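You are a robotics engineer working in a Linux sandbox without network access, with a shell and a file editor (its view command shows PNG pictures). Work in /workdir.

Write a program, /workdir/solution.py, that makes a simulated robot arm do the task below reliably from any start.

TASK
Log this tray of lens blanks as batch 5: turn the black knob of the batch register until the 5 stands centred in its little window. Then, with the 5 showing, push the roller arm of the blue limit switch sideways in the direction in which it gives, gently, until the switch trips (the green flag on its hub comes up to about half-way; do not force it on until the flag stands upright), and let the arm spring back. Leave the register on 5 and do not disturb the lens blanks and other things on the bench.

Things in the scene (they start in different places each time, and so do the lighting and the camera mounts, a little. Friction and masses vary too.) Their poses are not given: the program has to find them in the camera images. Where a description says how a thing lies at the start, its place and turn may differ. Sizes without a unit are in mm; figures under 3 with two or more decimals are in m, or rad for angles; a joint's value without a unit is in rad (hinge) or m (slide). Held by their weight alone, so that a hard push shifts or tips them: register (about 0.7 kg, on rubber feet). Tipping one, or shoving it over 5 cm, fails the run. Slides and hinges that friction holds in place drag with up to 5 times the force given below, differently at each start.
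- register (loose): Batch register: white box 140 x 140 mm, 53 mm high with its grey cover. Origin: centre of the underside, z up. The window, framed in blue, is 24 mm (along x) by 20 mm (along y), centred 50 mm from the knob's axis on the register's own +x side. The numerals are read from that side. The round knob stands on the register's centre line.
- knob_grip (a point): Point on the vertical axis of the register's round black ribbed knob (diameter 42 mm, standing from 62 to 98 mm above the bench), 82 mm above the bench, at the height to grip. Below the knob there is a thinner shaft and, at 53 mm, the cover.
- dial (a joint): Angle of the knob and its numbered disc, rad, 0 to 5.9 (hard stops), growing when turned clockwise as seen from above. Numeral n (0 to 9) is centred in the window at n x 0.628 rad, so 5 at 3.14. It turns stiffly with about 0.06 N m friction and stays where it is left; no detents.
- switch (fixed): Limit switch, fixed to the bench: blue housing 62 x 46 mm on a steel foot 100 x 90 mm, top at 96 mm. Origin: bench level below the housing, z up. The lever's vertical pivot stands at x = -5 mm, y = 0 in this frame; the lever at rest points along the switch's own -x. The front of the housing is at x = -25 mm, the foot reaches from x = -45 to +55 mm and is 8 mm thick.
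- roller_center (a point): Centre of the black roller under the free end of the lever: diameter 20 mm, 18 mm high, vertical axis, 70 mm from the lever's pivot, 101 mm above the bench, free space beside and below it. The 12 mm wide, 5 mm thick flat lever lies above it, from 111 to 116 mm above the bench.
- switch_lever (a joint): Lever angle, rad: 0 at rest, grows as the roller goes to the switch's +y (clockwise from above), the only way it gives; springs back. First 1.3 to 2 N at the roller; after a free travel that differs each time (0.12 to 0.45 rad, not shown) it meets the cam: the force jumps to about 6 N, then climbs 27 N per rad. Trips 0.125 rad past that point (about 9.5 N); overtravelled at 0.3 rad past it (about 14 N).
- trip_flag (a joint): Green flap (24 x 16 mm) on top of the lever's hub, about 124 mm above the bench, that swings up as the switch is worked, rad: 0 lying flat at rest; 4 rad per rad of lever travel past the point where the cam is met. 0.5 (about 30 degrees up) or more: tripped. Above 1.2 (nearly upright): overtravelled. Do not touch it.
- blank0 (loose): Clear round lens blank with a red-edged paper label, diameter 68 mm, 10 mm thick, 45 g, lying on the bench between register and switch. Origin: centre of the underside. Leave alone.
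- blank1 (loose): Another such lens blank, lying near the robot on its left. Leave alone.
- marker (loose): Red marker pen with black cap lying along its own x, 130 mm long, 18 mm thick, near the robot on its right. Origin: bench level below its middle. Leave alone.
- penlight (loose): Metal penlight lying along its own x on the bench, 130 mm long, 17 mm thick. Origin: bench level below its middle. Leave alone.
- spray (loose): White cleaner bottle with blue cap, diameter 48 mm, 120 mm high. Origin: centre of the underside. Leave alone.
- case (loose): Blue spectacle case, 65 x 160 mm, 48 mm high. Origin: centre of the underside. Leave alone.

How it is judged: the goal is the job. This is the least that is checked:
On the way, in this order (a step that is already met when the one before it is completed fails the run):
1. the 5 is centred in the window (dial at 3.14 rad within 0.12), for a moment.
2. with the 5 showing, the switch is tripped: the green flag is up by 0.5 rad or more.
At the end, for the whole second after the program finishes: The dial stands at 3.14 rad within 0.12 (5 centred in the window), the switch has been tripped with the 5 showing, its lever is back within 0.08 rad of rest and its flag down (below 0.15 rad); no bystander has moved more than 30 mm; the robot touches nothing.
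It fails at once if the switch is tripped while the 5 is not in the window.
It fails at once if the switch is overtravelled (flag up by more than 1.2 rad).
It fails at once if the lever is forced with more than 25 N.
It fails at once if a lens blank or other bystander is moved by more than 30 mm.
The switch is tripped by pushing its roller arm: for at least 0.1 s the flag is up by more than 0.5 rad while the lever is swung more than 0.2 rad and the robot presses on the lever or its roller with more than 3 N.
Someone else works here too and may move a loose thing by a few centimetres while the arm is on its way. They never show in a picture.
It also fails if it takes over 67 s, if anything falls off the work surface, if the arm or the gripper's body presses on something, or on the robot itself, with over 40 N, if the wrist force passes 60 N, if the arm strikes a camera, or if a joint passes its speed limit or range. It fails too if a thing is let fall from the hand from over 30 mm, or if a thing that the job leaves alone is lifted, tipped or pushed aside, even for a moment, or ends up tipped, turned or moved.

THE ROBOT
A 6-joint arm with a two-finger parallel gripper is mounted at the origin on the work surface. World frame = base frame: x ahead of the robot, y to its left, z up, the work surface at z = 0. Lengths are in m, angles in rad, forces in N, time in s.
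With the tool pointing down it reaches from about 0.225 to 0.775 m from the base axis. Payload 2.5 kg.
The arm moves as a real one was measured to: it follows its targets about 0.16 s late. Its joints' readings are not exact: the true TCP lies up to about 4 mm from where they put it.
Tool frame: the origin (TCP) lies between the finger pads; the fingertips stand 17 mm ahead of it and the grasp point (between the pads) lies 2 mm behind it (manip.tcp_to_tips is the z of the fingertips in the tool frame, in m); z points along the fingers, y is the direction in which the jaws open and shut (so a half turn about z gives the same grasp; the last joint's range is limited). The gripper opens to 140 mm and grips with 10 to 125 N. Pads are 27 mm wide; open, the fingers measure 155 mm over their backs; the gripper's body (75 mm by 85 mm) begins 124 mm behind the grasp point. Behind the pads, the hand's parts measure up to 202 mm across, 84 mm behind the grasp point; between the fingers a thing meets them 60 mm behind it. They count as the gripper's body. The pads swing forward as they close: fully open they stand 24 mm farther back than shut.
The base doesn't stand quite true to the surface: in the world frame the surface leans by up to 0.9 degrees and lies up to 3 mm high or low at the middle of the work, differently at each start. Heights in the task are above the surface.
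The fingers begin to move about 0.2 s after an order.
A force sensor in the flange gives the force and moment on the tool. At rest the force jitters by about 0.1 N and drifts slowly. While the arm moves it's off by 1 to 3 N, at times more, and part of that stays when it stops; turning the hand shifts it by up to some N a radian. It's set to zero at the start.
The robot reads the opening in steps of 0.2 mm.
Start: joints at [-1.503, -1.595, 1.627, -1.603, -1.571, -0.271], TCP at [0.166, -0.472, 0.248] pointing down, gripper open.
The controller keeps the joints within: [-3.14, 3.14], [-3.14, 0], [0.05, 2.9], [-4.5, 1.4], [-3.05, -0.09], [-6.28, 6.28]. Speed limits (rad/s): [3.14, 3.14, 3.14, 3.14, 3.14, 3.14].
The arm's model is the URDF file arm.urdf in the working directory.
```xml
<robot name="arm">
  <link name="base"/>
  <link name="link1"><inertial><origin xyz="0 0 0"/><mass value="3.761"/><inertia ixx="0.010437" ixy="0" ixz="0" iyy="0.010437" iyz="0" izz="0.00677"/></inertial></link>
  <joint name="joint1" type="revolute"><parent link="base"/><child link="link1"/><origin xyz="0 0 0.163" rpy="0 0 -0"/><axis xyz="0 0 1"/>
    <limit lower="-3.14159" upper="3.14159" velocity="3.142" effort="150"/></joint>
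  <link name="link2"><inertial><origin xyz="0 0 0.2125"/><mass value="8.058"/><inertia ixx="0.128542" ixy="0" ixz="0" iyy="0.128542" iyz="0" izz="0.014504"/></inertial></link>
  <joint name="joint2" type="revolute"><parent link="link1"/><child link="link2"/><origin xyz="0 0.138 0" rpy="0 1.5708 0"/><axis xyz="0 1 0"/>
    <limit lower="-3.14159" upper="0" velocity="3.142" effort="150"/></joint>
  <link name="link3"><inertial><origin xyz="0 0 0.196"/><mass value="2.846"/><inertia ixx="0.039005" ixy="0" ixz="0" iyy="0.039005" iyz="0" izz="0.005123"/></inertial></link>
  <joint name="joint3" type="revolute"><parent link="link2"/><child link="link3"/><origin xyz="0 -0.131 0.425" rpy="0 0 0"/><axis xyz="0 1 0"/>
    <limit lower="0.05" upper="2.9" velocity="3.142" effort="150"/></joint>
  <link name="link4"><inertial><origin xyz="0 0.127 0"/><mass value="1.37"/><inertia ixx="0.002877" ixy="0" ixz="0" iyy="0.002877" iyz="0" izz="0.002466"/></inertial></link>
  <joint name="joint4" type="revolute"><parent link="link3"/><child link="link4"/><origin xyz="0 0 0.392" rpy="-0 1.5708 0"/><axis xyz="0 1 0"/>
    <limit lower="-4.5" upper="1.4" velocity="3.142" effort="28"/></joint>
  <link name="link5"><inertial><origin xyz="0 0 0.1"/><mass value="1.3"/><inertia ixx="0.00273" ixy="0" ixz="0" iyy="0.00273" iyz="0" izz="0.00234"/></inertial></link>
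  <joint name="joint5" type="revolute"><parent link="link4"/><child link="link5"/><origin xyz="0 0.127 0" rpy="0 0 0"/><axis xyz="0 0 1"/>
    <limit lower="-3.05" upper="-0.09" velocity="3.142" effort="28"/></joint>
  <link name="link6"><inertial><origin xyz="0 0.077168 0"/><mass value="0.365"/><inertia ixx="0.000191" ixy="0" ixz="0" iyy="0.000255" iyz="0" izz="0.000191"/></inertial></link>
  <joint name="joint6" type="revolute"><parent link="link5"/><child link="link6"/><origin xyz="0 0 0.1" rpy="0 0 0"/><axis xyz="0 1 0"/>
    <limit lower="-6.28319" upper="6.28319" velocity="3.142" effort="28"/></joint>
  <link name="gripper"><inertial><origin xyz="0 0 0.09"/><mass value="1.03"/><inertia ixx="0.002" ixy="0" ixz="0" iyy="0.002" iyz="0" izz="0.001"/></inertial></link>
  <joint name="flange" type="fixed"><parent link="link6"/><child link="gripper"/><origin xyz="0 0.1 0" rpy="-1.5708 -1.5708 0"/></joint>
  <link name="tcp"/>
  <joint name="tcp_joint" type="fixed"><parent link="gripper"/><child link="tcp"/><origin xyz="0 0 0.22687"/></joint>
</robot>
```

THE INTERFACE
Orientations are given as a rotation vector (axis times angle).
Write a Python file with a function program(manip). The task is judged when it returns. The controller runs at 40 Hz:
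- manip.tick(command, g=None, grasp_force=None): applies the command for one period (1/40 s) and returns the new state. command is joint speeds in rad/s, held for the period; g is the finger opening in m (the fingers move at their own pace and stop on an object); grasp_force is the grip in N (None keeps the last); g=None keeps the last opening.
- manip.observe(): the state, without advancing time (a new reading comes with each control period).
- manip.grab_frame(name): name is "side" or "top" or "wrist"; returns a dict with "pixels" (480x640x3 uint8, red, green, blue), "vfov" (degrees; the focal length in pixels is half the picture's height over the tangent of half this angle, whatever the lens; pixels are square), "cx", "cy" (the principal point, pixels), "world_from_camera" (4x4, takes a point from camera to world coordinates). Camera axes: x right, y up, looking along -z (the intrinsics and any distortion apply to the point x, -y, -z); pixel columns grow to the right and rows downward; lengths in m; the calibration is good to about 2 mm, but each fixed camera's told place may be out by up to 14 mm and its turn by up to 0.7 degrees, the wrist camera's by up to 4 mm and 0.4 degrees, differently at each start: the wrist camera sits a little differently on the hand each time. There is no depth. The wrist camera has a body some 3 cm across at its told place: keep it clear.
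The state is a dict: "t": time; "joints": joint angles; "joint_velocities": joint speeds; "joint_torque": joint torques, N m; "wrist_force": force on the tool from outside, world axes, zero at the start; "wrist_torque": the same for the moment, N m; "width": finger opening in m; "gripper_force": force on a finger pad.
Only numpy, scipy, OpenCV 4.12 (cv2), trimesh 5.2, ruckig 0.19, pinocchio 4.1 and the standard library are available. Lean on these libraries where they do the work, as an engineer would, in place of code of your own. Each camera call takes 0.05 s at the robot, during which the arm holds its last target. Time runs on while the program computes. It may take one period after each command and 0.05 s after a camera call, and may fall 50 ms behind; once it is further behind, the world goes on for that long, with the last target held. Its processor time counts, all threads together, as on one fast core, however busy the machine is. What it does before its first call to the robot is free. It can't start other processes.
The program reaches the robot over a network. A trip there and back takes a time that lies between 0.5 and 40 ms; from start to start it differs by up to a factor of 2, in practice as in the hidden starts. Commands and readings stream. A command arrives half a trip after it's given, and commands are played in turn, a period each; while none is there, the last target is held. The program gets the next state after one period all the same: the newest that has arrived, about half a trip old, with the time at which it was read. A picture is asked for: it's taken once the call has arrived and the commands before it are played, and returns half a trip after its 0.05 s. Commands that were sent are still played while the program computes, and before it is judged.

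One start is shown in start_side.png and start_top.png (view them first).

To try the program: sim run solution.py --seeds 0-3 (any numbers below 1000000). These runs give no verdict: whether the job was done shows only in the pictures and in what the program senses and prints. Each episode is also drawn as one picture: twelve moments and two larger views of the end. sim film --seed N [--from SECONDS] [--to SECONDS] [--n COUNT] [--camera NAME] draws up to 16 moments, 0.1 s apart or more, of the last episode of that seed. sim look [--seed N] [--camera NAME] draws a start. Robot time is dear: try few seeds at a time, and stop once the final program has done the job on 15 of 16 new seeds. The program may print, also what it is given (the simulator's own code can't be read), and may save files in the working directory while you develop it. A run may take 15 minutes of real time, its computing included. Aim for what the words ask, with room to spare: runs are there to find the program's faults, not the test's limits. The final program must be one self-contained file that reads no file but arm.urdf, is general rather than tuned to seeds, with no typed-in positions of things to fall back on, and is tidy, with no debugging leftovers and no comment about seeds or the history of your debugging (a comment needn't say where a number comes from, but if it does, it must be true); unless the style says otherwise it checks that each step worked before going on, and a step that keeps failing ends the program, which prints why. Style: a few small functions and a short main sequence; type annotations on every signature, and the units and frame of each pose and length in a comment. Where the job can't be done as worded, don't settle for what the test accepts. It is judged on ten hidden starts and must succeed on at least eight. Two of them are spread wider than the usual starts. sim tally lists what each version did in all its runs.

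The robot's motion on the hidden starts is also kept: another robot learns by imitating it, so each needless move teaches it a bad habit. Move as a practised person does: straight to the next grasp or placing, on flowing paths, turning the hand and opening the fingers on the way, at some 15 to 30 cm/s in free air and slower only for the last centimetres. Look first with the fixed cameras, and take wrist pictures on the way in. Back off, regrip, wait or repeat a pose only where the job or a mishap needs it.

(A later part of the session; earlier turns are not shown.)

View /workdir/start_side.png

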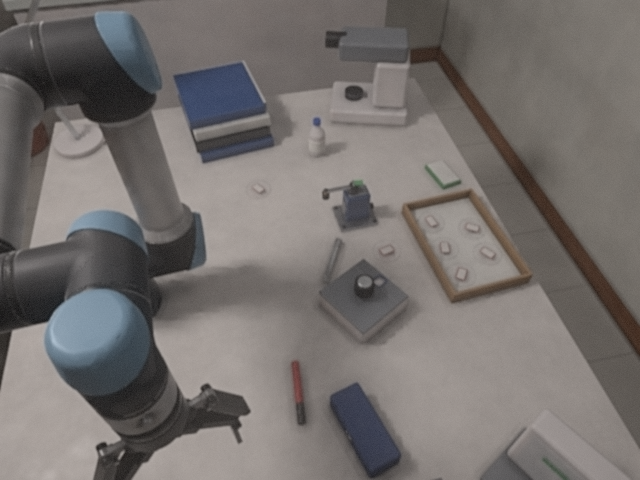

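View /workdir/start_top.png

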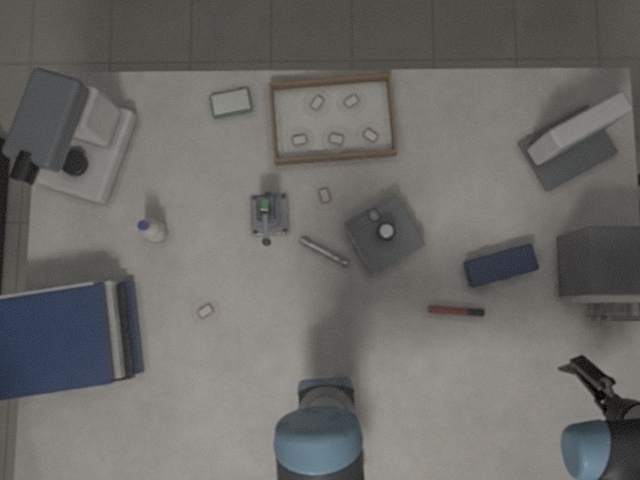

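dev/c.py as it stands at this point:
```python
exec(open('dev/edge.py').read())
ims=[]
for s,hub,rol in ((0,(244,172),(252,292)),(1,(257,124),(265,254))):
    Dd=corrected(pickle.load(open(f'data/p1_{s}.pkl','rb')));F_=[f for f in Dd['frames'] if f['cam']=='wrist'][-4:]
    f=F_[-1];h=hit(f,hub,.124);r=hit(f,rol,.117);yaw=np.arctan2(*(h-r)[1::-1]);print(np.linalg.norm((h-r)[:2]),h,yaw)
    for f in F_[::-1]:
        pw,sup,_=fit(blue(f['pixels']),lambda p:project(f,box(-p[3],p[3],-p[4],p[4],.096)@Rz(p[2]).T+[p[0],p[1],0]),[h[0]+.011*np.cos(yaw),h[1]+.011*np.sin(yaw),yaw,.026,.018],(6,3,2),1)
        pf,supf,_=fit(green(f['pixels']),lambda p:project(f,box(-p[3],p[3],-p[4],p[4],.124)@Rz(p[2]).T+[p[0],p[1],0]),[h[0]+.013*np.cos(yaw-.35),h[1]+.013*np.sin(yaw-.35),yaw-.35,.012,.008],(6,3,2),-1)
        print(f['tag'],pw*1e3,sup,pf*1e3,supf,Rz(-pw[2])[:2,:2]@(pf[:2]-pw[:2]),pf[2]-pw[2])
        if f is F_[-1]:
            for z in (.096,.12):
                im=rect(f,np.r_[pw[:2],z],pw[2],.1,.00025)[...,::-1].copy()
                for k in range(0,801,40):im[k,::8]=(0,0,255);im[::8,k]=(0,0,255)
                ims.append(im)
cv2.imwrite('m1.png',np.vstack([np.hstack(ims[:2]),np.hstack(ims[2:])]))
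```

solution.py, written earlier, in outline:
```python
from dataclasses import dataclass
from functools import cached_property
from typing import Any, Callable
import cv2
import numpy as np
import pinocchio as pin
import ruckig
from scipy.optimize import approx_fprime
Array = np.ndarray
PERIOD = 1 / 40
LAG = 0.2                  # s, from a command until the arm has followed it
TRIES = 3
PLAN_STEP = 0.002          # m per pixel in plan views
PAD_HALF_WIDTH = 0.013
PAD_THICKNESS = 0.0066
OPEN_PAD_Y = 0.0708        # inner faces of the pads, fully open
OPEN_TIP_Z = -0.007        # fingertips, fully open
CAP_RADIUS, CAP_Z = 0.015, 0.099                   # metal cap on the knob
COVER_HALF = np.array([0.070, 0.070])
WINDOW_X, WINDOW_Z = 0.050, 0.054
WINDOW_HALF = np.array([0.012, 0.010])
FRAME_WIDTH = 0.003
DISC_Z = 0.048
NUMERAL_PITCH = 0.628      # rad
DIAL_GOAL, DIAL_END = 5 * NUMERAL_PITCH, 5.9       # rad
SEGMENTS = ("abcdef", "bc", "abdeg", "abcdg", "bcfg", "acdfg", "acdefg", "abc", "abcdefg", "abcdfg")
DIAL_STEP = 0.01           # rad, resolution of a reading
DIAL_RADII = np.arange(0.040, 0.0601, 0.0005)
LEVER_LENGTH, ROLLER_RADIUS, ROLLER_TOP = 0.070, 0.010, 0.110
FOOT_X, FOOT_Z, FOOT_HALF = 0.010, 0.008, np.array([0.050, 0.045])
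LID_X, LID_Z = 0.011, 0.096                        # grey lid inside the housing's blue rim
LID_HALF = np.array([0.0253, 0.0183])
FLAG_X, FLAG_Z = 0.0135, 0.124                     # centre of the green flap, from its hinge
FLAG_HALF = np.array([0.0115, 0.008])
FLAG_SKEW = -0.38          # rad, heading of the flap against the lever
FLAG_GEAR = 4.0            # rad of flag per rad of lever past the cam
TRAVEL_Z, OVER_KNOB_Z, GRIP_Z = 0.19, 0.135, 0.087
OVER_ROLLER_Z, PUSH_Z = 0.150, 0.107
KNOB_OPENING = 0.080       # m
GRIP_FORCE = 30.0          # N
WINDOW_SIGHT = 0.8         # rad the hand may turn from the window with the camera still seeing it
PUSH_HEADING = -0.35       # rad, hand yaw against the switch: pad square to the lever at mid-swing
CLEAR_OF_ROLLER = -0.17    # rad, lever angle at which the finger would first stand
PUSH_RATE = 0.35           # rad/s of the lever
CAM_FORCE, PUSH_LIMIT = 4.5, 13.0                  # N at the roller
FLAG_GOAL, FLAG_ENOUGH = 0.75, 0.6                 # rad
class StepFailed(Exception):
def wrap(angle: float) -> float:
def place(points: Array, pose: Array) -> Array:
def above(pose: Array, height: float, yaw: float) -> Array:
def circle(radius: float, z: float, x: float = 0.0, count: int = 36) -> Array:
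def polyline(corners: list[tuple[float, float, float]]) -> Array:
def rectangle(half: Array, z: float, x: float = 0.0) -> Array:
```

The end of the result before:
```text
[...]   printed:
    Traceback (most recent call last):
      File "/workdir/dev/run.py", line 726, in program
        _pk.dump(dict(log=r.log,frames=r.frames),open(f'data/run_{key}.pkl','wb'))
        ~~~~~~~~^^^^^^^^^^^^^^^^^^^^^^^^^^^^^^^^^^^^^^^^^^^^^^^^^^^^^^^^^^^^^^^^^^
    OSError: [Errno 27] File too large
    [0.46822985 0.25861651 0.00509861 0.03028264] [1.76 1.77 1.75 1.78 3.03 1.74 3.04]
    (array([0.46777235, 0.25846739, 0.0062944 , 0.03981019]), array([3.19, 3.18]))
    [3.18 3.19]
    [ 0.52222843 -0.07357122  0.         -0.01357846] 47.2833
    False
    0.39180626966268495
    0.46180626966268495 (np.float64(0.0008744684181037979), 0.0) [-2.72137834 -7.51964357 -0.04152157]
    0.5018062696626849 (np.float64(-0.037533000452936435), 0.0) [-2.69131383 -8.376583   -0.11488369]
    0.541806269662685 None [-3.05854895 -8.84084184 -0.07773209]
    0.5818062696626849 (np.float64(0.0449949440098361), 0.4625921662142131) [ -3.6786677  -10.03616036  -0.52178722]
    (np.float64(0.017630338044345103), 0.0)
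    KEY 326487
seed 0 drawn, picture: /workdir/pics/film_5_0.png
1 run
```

```bash
cd /workdir; ls -la data; cat > dev/salv.py <<'E'
import pickle,numpy as np
u=pickle._Unpickler(open('data/run_326487.pkl','rb'))
try:u.load()
except Exception as e:print(repr(e))
M=list(u.memo.values())
fr=[m for m in M if isinstance(m,dict) and 'pixels' in m];log=[m for m in M if isinstance(m,dict) and 'c' in m and 'joints' in m]
print(len(fr),len(log),[f['tag'] for f in fr])
pickle.dump(dict(log=log,frames=fr),open('data/sweep.pkl','wb'))
E
python dev/salv.py; sim film --seed 0 --from 47 --to 52.7 --n 12 --camera wrist
```

View /workdir/pics/film_5_0.png

```text
total 123776
drwxr-xr-x 2 agent agent     4096 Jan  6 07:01 .
drwxr-xr-x 6 agent agent     4096 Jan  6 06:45 ..
-rw-r--r-- 1 agent agent 27035324 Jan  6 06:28 p1_0.pkl
-rw-r--r-- 1 agent agent 27035857 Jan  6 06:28 p1_1.pkl
-rw-r--r-- 1 agent agent 67108864 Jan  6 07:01 run_326487.pkl
-rw-r--r-- 1 agent agent  2766239 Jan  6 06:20 start0.pkl
-rw-r--r-- 1 agent agent  2766239 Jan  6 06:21 start1.pkl
-rw-r--r-- 1 agent agent    12928 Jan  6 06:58 top.npy
EOFError()
71 1956 ['0.0', '0.0', '3.2', '3.8', '4.5', '5.0', '5.4', '5.9', '6.4', '6.9', '7.5', '8.0', '8.5', '9.0', '9.5', '10.1', '10.9', '11.6', '12.1', '12.5', '13.0', '13.5', '14.0', '14.6', '15.1', '15.6', '16.1', '16.6', '17.2', '19.0', '19.6', '20.1', '20.5', '21.0', '21.6', '22.1', '22.6', '23.1', '23.6', '24.1', '24.7', '25.2', '27.0', '27.6', '28.1', '28.5', '29.0', '29.6', '30.1', '30.6', '31.1', '31.6', '32.1', '32.7', '33.2', '35.0', '35.6', '36.1', '36.5', '37.0', '37.6', '38.1', '40.4', '41.1', '43.8', '44.7', '46.2', '46.6', '49.4', '50.0', '50.5']
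picture: /workdir/pics/part_0_0.png
```

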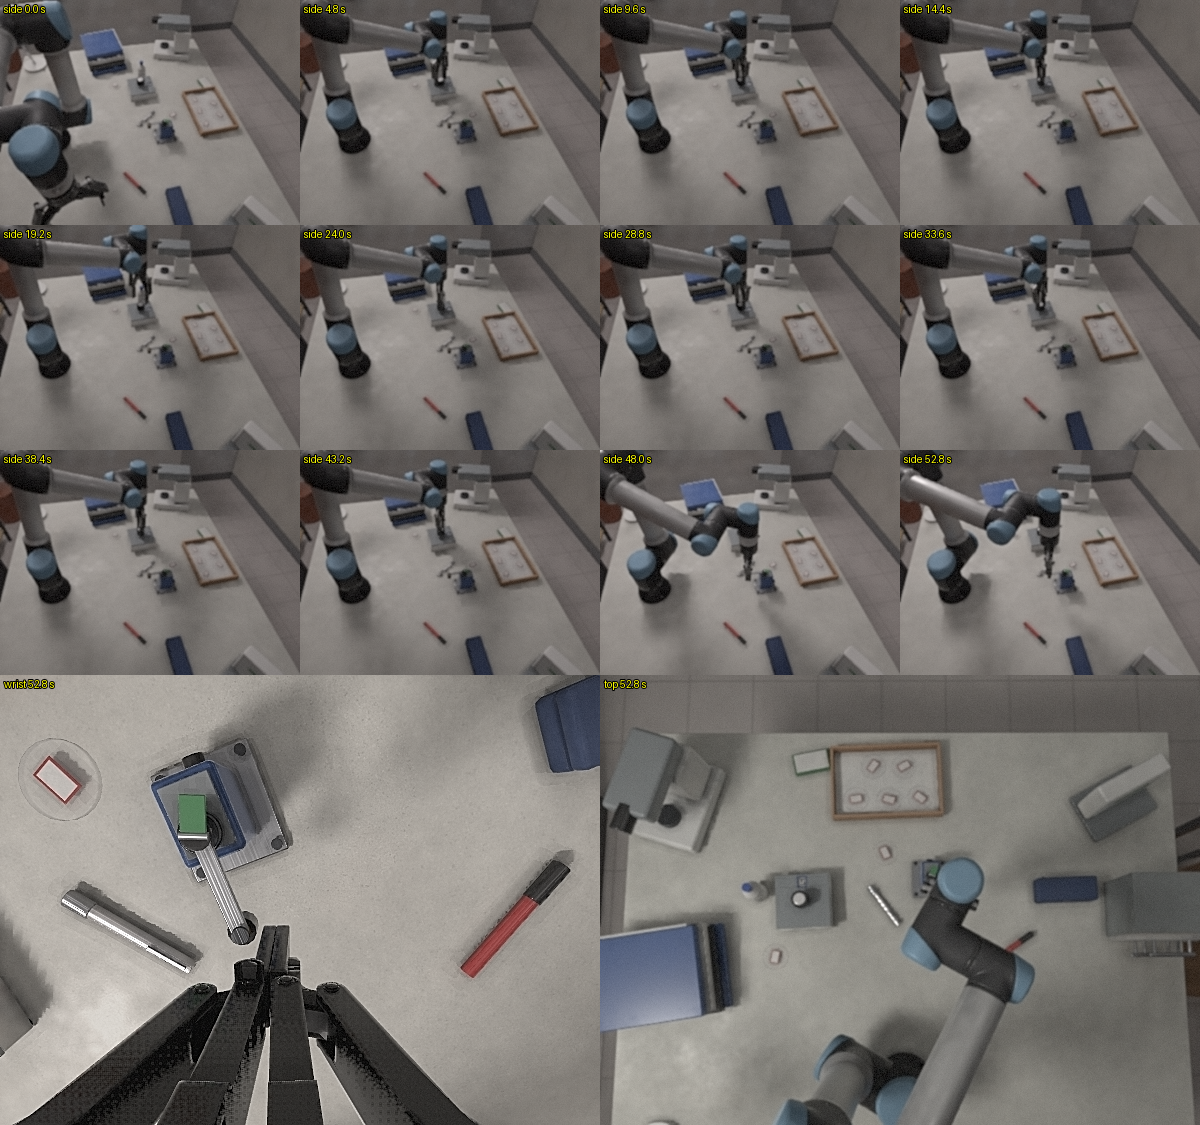

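```bash
cd /workdir; cat > dev/common.py <<'E'
import sys,time,pickle,glob;sys.path.insert(0,'.')
from solution import *
import solution as S
np.set_printoptions(precision=4,suppress=True,linewidth=170)
class Fake:
    def __init__(s,f):s.f=f
    def observe(s):return s.f['s']
    def grab_frame(s,n):return s.f
model=pin.buildModelFromUrdf('arm.urdf')
def load(p):
    D=pickle.load(open(p,'rb'));F=D['frames'];top=grab(Fake(F[0]),'');W=np.array([.5,0,0])
    F=[f for f in F if f['cam']=='wrist'];a=Arm(Fake(F[0]),model);a.calibrate_camera();V=[]
    for f in F[1:]:a.manip=Fake(f);v=a.look();v.f=f;V.append(v)
    return D,a,V,spot_register(top,W,.48),spot_switch(top,W,.48)
def patch(v,pose,x,z,half,n):
    g=np.linspace(-half,half,n);P=np.stack([*np.meshgrid(g+x,g,indexing='ij'),np.full((n,n),z)],-1);return v.at(v.pixels,place(P,pose))[...,::-1].copy()
def sheet(ims,n,name):
    ims=list(ims)
    while len(ims)%n:ims.append(ims[0]*0)
    cv2.imwrite(name,np.vstack([np.hstack(ims[i:i+n]) for i in range(0,len(ims),n)]))
E
cat > dev/c.py <<'E'
exec(open('dev/common.py').read())
D,a,V,r,w=load('data/sweep.pkl');ims=[]
for v in V[:-5]:
    k=find_knob(v,r);wi=None if k is None else find_window(v,k)
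    if wi is None:print(v.f['tag'],k,None);continue
    an=read_dial(v,wi);a.state=v.f['s'];print(v.f['tag'],k,round(wi[3],3),'hand',a.pose()[3].round(3),an[:4],len(an),v.f['s']['width'])
    im=patch(v,wi,.05,.054,.017,171);cv2.putText(im,f"{an[0]:.2f}",(2,12),0,.45,(0,255,255));ims.append(im)
sheet(ims,11,'m1.png')
sheet([cv2.resize(v.pixels[60:340,200:420,::-1],None,fx=2.2,fy=2.2,interpolation=2) for v in V[-4:]],4,'m2.png')
sw=np.array([0.52222843,-0.07357122,0,-0.01357846]);n=place([0,1,0],np.array([0,0,0,sw[3]-.35]))
for l in D['log']:
    if 46.6<l['t']<49.6:a.state=l;print(f"{l['t']:.2f} {lever_angle(sw,a.pose()):.3f} z{a.pose()[2]:.3f} {-l['wrist_force']@n:.2f} w{l['width']:.4f}",end=' | ')
print()
for l in D['log'][150:330:4]:print(round(l['t'],2),l['wrist_force'],l['wrist_torque'],l['width'],round(l['gripper_force'],1),l['g'])
E
python dev/c.py
```

View /workdir/m1.png

View /workdir/m2.png

View /workdir/pics/part_0_0.png

```text
3.2 [0.4682 0.2586 0.0051 0.    ] 0.03 hand -0.09 [1.76 1.77 1.75 1.78] 7 0.080088
3.8 [0.4671 0.2584 0.0043 0.    ] 0.031 hand -0.359 [1.76 1.77 1.75 1.78] 10 0.080088
4.5 [0.4673 0.2581 0.005  0.    ] 0.029 hand -0.769 [1.77 1.76 1.75 1.78] 10 0.080088
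5.0 [0.4673 0.258  0.0052 0.    ] 0.026 hand -0.77 [1.76 1.77 1.75 1.78] 8 0.04047
5.4 [0.4673 0.258  0.005  0.    ] 0.029 hand -0.69 [1.71 1.7  1.72 1.69] 4 0.04047
5.9 [0.4673 0.2578 0.0053 0.    ] 0.03 hand -0.526 [3.43 4.05 4.06 0.29] 67 0.04047
6.4 [0.4674 0.2577 0.0052 0.    ] 0.032 hand -0.362 [1.37 1.38] 2 0.04047
6.9 [0.4676 0.2577 0.0054 0.    ] 0.034 hand -0.212 [1.23 1.24] 2 0.04047
7.5 [0.4681 0.2577 0.006  0.    ] 0.035 hand -0.048 [1.07 1.69 1.06 1.7 ] 5 0.04047
8.0 [0.4683 0.2576 0.0063 0.    ] 0.036 hand 0.116 [0.36 0.37 0.4  0.41] 65 0.04047
8.5 [0.4686 0.2577 0.0068 0.    ] 0.037 hand 0.266 [0.75 0.74] 2 0.04047
9.0 [0.4686 0.2578 0.0069 0.    ] 0.038 hand 0.43 [0.58 0.59 0.39 0.38] 30 0.04047
9.5 [0.4687 0.258  0.0072 0.    ] 0.041 hand 0.594 [0.37 0.36 0.38 0.39] 56 0.04047
10.1 [0.4687 0.2581 0.0072 0.    ] 0.042 hand 0.758 [3.42 4.05 4.04 3.41] 80 0.04047
10.9 [0.4682 0.2582 0.0067 0.    ] 0.043 hand 0.83 [0.2  4.59 4.6  0.19] 7 0.080088
11.6 [0.4682 0.2582 0.0065 0.    ] 0.042 hand 0.828 [0.2  4.59 4.6  5.85] 6 0.080088
12.1 [0.4684 0.2582 0.0068 0.    ] 0.042 hand 0.828 [0.2  4.59 4.6  0.19] 7 0.04047
12.5 [0.4685 0.2582 0.0069 0.    ] 0.044 hand 0.748 [4.05 3.43 3.42 4.06] 72 0.04047
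13.0 [0.4685 0.2582 0.0069 0.    ] 0.042 hand 0.584 [0.37 0.36 0.38 0.39] 61 0.04047
13.5 [0.4685 0.2581 0.0067 0.    ] 0.044 hand 0.42 [0.6  0.59] 2 0.04047
14.0 [0.4683 0.2581 0.0064 0.    ] 0.042 hand 0.27 [0.75] 1 0.04047
14.6 [0.4681 0.2582 0.0061 0.    ] 0.042 hand 0.106 [0.36 0.37 0.38 0.39] 55 0.04047
15.1 [0.4679 0.2583 0.0057 0.    ] 0.043 hand -0.058 [1.08 1.09 1.71] 3 0.04047
15.6 [0.4676 0.2584 0.0052 0.    ] 0.042 hand -0.208 [1.23 1.24] 2 0.04047
16.1 [0.4675 0.2585 0.005  0.    ] 0.043 hand -0.372 [1.39 1.4 ] 2 0.04047
16.6 [0.4676 0.2586 0.0053 0.    ] 0.041 hand -0.536 [0.3  0.31 0.37 0.38] 72 0.04047
17.2 [0.4677 0.2587 0.0055 0.    ] 0.04 hand -0.7 [1.72 1.73 1.71 1.74] 4 0.04047
19.0 [0.4681 0.2584 0.0063 0.    ] 0.041 hand 0.4 [1.77 1.78 1.76 1.79] 14 0.080088
19.6 [0.4682 0.2582 0.0067 0.    ] 0.042 hand 0.842 [1.78 1.79 1.77 1.8 ] 6 0.080088
20.1 [0.4684 0.2581 0.0068 0.    ] 0.043 hand 0.843 [1.78 1.79 1.77 1.8 ] 8 0.04047
20.5 [0.4685 0.2581 0.0069 0.    ] 0.042 hand 0.763 [1.87 1.86] 2 0.04047
21.0 [0.4685 0.2581 0.0068 0.    ] 0.042 hand 0.599 [5.8  2.03 5.17 5.18] 5 0.04047
21.6 [0.4685 0.258  0.0068 0.    ] 0.04 hand 0.435 [0.33 0.32 0.34 0.36] 50 0.04047
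22.1 [0.4685 0.2581 0.0068 0.    ] 0.04 hand 0.285 [2.35 2.36] 2 0.04047
22.6 [0.4679 0.2582 0.0056 0.    ] 0.039 hand 0.121 [2.51] 1 0.04047
23.1 [0.4676 0.2582 0.0052 0.    ] 0.042 hand -0.043 [2.68 2.67] 2 0.04047
23.6 [0.4676 0.2583 0.0053 0.    ] 0.043 hand -0.193 [0.37 0.45 0.42 0.41] 55 0.04047
24.1 [0.4676 0.2584 0.0054 0.    ] 0.042 hand -0.357 [5.51 3.   2.99 5.5 ] 4 0.04047
24.7 [0.4676 0.2585 0.0053 0.    ] 0.04 hand -0.521 [3.15 3.16] 2 0.04047
25.2 [0.4677 0.2586 0.0055 0.    ] 0.039 hand -0.685 [3.94 3.32 3.31 3.95] 4 0.04047
27.0 [0.4678 0.2582 0.0056 0.    ] 0.041 hand 0.415 [4.03 3.4  3.41 4.04] 13 0.080088
27.6 [0.4682 0.2581 0.0064 0.    ] 0.041 hand 0.841 [4.04 3.41 4.03 3.42] 68 0.080088
28.1 [0.4685 0.2581 0.007  0.    ] 0.04 hand 0.842 [4.04 3.41 4.03 3.42] 78 0.04047
28.5 [0.4685 0.258  0.0069 0.    ] 0.041 hand 0.762 [0.44 0.4  0.41 0.45] 70 0.04047
29.0 [0.4687 0.2581 0.0073 0.    ] 0.04 hand 0.599 [4.89 3.64 3.63 4.9 ] 4 0.04047
29.6 [0.4687 0.258  0.0072 0.    ] 0.039 hand 0.435 [3.8  3.79] 2 0.04047
30.1 [0.4684 0.258  0.0068 0.    ] 0.038 hand 0.285 [3.94 3.31 3.32 3.95] 5 0.04047
30.6 [0.4678 0.2581 0.0056 0.    ] 0.037 hand 0.121 [1.59 4.11 4.1  0.96] 42 0.04047
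31.1 [0.4679 0.2581 0.0057 0.    ] 0.039 hand -0.043 [4.26 4.25 4.27 4.24] 5 0.04047
31.6 [0.4677 0.2582 0.0054 0.    ] 0.041 hand -0.193 [4.42] 1 0.04047
32.1 [0.4675 0.2583 0.0052 0.    ] 0.04 hand -0.357 [0.19 4.58 4.59 5.84] 6 0.04047
32.7 [0.4675 0.2586 0.0049 0.    ] 0.037 hand -0.521 [0.37 0.45 0.36 0.34] 94 0.04047
33.2 [0.4677 0.2585 0.0055 0.    ] 0.036 hand -0.685 [3.66 3.65] 2 0.04047
35.0 [0.4682 0.2582 0.0066 0.    ] 0.037 hand 0.365 [3.73 4.99 4.98 3.74] 4 0.080088
35.6 [0.4682 0.258  0.0066 0.    ] 0.039 hand 0.839 [3.74 3.73] 2 0.080088
36.1 [0.4685 0.2579 0.0071 0.    ] 0.039 hand 0.841 [4.99 4.98 3.73 5.61] 4 0.04047
36.5 [0.4685 0.2579 0.0069 0.    ] 0.038 hand 0.743 [5.08 5.09 5.71] 3 0.04047
37.0 [0.4686 0.2579 0.007  0.    ] 0.038 hand 0.572 [2.11 5.25 5.88 0.23] 17 0.04047
37.6 [0.4684 0.2578 0.0067 0.    ] 0.037 hand 0.401 [2.91 5.42 5.43 2.9 ] 7 0.04047
38.1 [0.4682 0.2579 0.0062 0.    ] 0.037 hand 0.216 [5.61 3.1  5.6 ] 3 0.04047
40.4 [0.4681 0.2581 0.0074 0.    ] 0.036 hand -2.032 [5.68] 1 0.080088
41.1 [0.4678 0.2581 0.0076 0.    ] 0.033 hand -2.479 [5.68] 1 0.080088
43.8 [0.4678 0.2585 0.0063 0.    ] 0.04 hand 0.028 [3.19 3.18] 2 0.040257
44.7 [0.4673 0.2583 0.0048 0.    ] 0.044 hand 0.032 [3.18] 1 0.080088
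46.61 -0.132 z0.177 4.04 w0.0000 | 46.68 -0.153 z0.170 4.31 w0.0000 | 46.71 -0.155 z0.168 3.41 w0.0000 | 46.73 -0.159 z0.166 3.82 w0.0000 | 46.76 -0.162 z0.164 3.40 w0.0000 | 46.78 -0.164 z0.162 3.19 w0.0000 | 46.81 -0.165 z0.159 3.44 w0.0000 | 46.83 -0.167 z0.157 4.01 w0.0000 | 46.86 -0.167 z0.155 2.70 w0.0000 | 46.88 -0.169 z0.152 2.59 w0.0000 | 46.91 -0.169 z0.150 3.32 w0.0000 | 46.93 -0.169 z0.147 2.66 w0.0000 | 46.96 -0.169 z0.144 3.21 w0.0000 | 46.98 -0.170 z0.141 2.34 w0.0000 | 47.01 -0.170 z0.138 3.99 w0.0000 | 47.03 -0.170 z0.135 3.47 w0.0000 | 47.06 -0.170 z0.132 4.05 w0.0000 | 47.08 -0.170 z0.129 4.02 w0.0000 | 47.11 -0.171 z0.127 4.20 w0.0000 | 47.13 -0.170 z0.124 3.58 w0.0000 | 47.16 -0.170 z0.121 3.96 w0.0000 | 47.18 -0.170 z0.118 3.69 w0.0000 | 47.21 -0.169 z0.116 3.55 w0.0000 | 47.23 -0.169 z0.114 3.07 w0.0000 | 47.26 -0.169 z0.113 3.39 w0.0000 | 47.28 -0.169 z0.111 3.43 w0.0000 | 47.31 -0.169 z0.110 3.46 w0.0000 | 47.33 -0.169 z0.109 3.88 w0.0000 | 47.36 -0.168 z0.109 3.94 w0.0000 | 47.38 -0.166 z0.108 3.65 w0.0000 | 47.41 -0.162 z0.108 4.01 w0.0000 | 47.43 -0.158 z0.108 3.76 w0.0000 | 47.46 -0.152 z0.107 3.96 w0.0000 | 47.48 -0.146 z0.107 4.40 w0.0000 | 47.51 -0.139 z0.107 4.45 w0.0000 | 47.53 -0.132 z0.107 4.66 w0.0000 | 47.56 -0.124 z0.107 3.86 w0.0000 | 47.58 -0.116 z0.107 4.43 w0.0000 | 47.61 -0.108 z0.107 4.22 w0.0000 | 47.63 -0.099 z0.107 4.42 w0.0000 | 47.66 -0.090 z0.107 4.80 w0.0000 | 47.68 -0.082 z0.107 4.25 w0.0000 | 47.71 -0.073 z0.107 4.39 w0.0000 | 47.73 -0.065 z0.107 4.60 w0.0000 | 47.76 -0.056 z0.107 4.15 w0.0000 | 47.78 -0.048 z0.107 4.10 w0.0000 | 47.81 -0.039 z0.107 5.19 w-0.0000 | 47.83 -0.031 z0.107 5.23 w-0.0000 | 47.86 -0.023 z0.107 4.95 w-0.0000 | 47.88 -0.015 z0.107 4.21 w-0.0000 | 47.91 -0.006 z0.107 4.59 w-0.0000 | 47.93 0.003 z0.107 4.63 w-0.0000 | 47.96 0.011 z0.107 4.57 w-0.0000 | 47.98 0.020 z0.107 5.19 w-0.0000 | 48.01 0.029 z0.107 5.33 w-0.0000 | 48.03 0.037 z0.107 5.40 w-0.0000 | 48.06 0.046 z0.107 5.56 w-0.0000 | 48.08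 0.055 z0.107 5.77 w-0.0000 | 48.11 0.064 z0.107 5.90 w-0.0000 | 48.13 0.072 z0.107 6.50 w-0.0000 | 48.16 0.081 z0.107 6.45 w-0.0000 | 48.18 0.090 z0.107 6.19 w-0.0000 | 48.21 0.099 z0.107 6.09 w-0.0000 | 48.23 0.107 z0.107 6.45 w-0.0000 | 48.26 0.116 z0.107 6.14 w-0.0000 | 48.28 0.125 z0.107 5.88 w-0.0000 | 48.31 0.133 z0.107 6.34 w-0.0000 | 48.33 0.142 z0.107 6.23 w-0.0000 | 48.36 0.151 z0.107 5.78 w-0.0000 | 48.38 0.160 z0.107 5.68 w-0.0000 | 48.41 0.168 z0.107 4.78 w-0.0000 | 48.43 0.177 z0.107 5.78 w-0.0000 | 48.46 0.186 z0.107 6.00 w-0.0000 | 48.48 0.194 z0.107 5.50 w-0.0000 | 48.51 0.203 z0.107 6.24 w-0.0000 | 48.53 0.212 z0.107 6.38 w-0.0000 | 48.56 0.221 z0.107 6.11 w-0.0000 | 48.58 0.230 z0.107 5.64 w-0.0000 | 48.61 0.238 z0.107 6.21 w-0.0000 | 48.63 0.247 z0.107 6.26 w-0.0000 | 48.66 0.256 z0.107 5.77 w-0.0000 | 48.68 0.265 z0.107 5.17 w-0.0000 | 48.71 0.273 z0.107 5.71 w-0.0000 | 48.73 0.282 z0.107 5.46 w-0.0000 | 48.76 0.291 z0.107 5.43 w-0.0000 | 48.78 0.299 z0.107 5.36 w-0.0000 | 48.81 0.309 z0.107 5.67 w-0.0000 | 48.83 0.317 z0.107 5.68 w-0.0000 | 48.86 0.326 z0.107 5.85 w-0.0000 | 48.88 0.334 z0.107 5.84 w-0.0000 | 48.91 0.343 z0.107 6.01 w-0.0000 | 48.93 0.352 z0.107 5.66 w-0.0000 | 48.96 0.361 z0.107 6.18 w-0.0000 | 48.98 0.369 z0.107 6.94 w-0.0000 | 49.01 0.376 z0.107 7.59 w-0.0000 | 49.03 0.384 z0.107 8.41 w-0.0000 | 49.06 0.392 z0.107 9.59 w-0.0000 | 49.08 0.399 z0.107 10.63 w-0.0000 | 49.11 0.407 z0.107 11.25 w-0.0000 | 49.13 0.414 z0.107 10.71 w-0.0000 | 49.16 0.422 z0.107 10.66 w-0.0000 | 49.18 0.428 z0.107 10.70 w-0.0000 | 49.21 0.433 z0.107 10.67 w-0.0000 | 49.23 0.437 z0.107 10.41 w-0.0000 | 49.26 0.441 z0.107 11.09 w-0.0000 | 49.28 0.443 z0.107 11.04 w-0.0000 | 49.31 0.444 z0.107 10.95 w-0.0000 | 49.33 0.446 z0.107 10.75 w-0.0000 | 49.36 0.447 z0.107 10.94 w-0.0000 | 49.38 0.448 z0.107 10.95 w-0.0000 | 49.41 0.448 z0.107 11.36 w-0.0000 | 49.43 0.448 z0.107 11.42 w-0.0000 | 49.51 0.449 z0.107 11.25 w-0.0000 | 49.53 0.449 z0.107 11.55 w-0.0000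 | 49.56 0.450 z0.107 11.46 w-0.0000 | 49.58 0.453 z0.107 11.46 w-0.0000 | 
4.09 [-4.483  -0.1241  0.6441] [0.028  0.1699 0.044 ] 0.080088 0.0 0.08
4.19 [-3.9978 -0.7844  0.2279] [-0.0054  0.1434  0.0139] 0.080088 0.0 0.08
4.29 [-4.2968  0.1947 -0.0285] [0.0194 0.1345 0.0203] 0.080088 0.0 0.08
4.39 [-4.5268  0.488  -0.1986] [0.0043 0.1416 0.0222] 0.080088 0.0 0.08
4.49 [-3.6704  0.4014 -0.391 ] [0.0093 0.1135 0.0182] 0.080088 0.0 0.08
4.65 [-3.9796  0.0805 -0.5613] [0.0037 0.1319 0.0192] 0.080088 0.0 0.0
4.75 [-4.0211 -0.3255  0.3776] [0.009  0.1304 0.0161] 0.080088 0.0 0.0
4.85 [-3.9514 -0.2928 -0.3271] [0.0024 0.1394 0.0186] 0.0639 0.0 0.0
4.95 [-4.4633  1.243   9.6145] [0.2934 0.5936 0.0162] 0.04047 31.7 0.0
5.1 [-5.4434 -0.05    2.683 ] [ 0.1815  0.3807 -0.0092] 0.04047 31.1 0.0
5.2 [-5.9234 -0.4195  2.7756] [ 0.1724  0.4016 -0.1439] 0.04047 31.1 0.0
5.3 [-4.867   0.1468  2.6726] [ 0.1453  0.4209 -0.1498] 0.04047 31.1 0.0
5.45 [-6.7042 -1.1342  4.0495] [ 0.03    0.5541 -0.1506] 0.04047 31.1 0.0
5.55 [-6.6103 -1.0108  4.2523] [ 0.006   0.5862 -0.1221] 0.04047 31.2 0.0
5.65 [-7.5269 -0.9348  3.8814] [-0.0089  0.6128 -0.1301] 0.04047 31.2 0.0
5.75 [-6.7625 -1.4592  3.9949] [-0.02    0.6136 -0.1378] 0.04047 31.2 0.0
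5.85 [-7.339  -1.3685  3.6741] [-0.089   0.7127 -0.1347] 0.04047 31.2 0.0
6.0 [-7.6232 -1.5683  4.5743] [-0.1799  0.7998 -0.1253] 0.04047 31.2 0.0
6.1 [-8.5614 -1.2815  4.0102] [-0.1783  0.8455 -0.1245] 0.04047 31.3 0.0
6.2 [-8.2687 -2.2469  4.242 ] [-0.2202  0.8363 -0.1362] 0.04047 31.3 0.0
6.3 [-9.3835 -2.7585  4.3613] [-0.2581  0.9001 -0.1219] 0.04047 31.3 0.0
6.4 [-8.4916 -3.2119  3.6904] [-0.207   0.6255 -0.1313] 0.04047 31.3 0.0
6.55 [-9.4036 -3.8307  3.8619] [-0.2799  0.6768 -0.0992] 0.04047 31.2 0.0
6.65 [-9.0106 -3.4564  3.7582] [-0.2656  0.6609 -0.1013] 0.04047 31.2 0.0
6.75 [-8.9182 -3.053   4.1805] [-0.2619  0.6418 -0.1101] 0.04047 31.2 0.0
6.85 [-8.3435 -3.626   3.7426] [-0.2783  0.5577 -0.1249] 0.04047 31.2 0.0
7.0 [-9.3986 -4.0195  3.1777] [-0.3231  0.5083 -0.0963] 0.04047 31.2 0.0
7.1 [-9.4408 -3.977   3.8373] [-0.3321  0.541  -0.1014] 0.04047 31.2 0.0
7.2 [-9.1443 -3.9221  3.6026] [-0.326   0.524  -0.1029] 0.04047 31.2 0.0
7.3 [-9.0021 -5.3962  3.2809] [-0.3998  0.5288 -0.1096] 0.04047 31.2 0.0
7.4 [-9.3433 -5.7328  4.1317] [-0.4382  0.5309 -0.1105] 0.04047 31.2 0.0
7.55 [-8.7405 -4.9508  3.4752] [-0.364   0.3934 -0.0878] 0.04047 31.2 0.0
7.65 [-8.9101 -5.7836  3.2539] [-0.4114  0.4089 -0.097 ] 0.04047 31.2 0.0
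7.75 [-9.0719 -5.4463  2.8682] [-0.4129  0.3933 -0.0799] 0.04047 31.2 0.0
7.85 [-8.7751 -6.2413  3.5953] [-0.4721  0.4055 -0.0993] 0.04047 31.2 0.0
7.95 [-9.9213 -6.7131  3.6441] [-0.5658  0.4438 -0.0844] 0.04047 31.2 0.0
8.1 [-9.0557 -6.7202  3.9419] [-0.6719  0.4102 -0.081 ] 0.04047 31.2 0.0
8.2 [-9.6933 -7.7872  3.7831] [-0.7123  0.4609 -0.0808] 0.04047 31.2 0.0
8.3 [-9.7036 -8.0447  3.9013] [-0.7538  0.4682 -0.0798] 0.04047 31.2 0.0
8.4 [-9.5717 -7.659   3.3131] [-0.5495  0.1926 -0.0863] 0.04047 31.2 0.0
8.56 [-9.0613 -8.076   3.2297] [-0.6592  0.1646 -0.0595] 0.04047 31.2 0.0
8.66 [-9.5198 -9.3934  2.5114] [-0.7425  0.1601 -0.0674] 0.04047 31.2 0.0
8.76 [-8.6008 -8.5876  2.8613] [-0.7663  0.1544 -0.0589] 0.04047 31.2 0.0
8.86 [-9.1746 -9.1099  2.728 ] [-0.7997  0.1234 -0.0551] 0.04047 31.2 0.0
8.96 [ -9.5119 -10.6486   3.1309] [-0.9001  0.155  -0.0672] 0.04047 31.2 0.0
```

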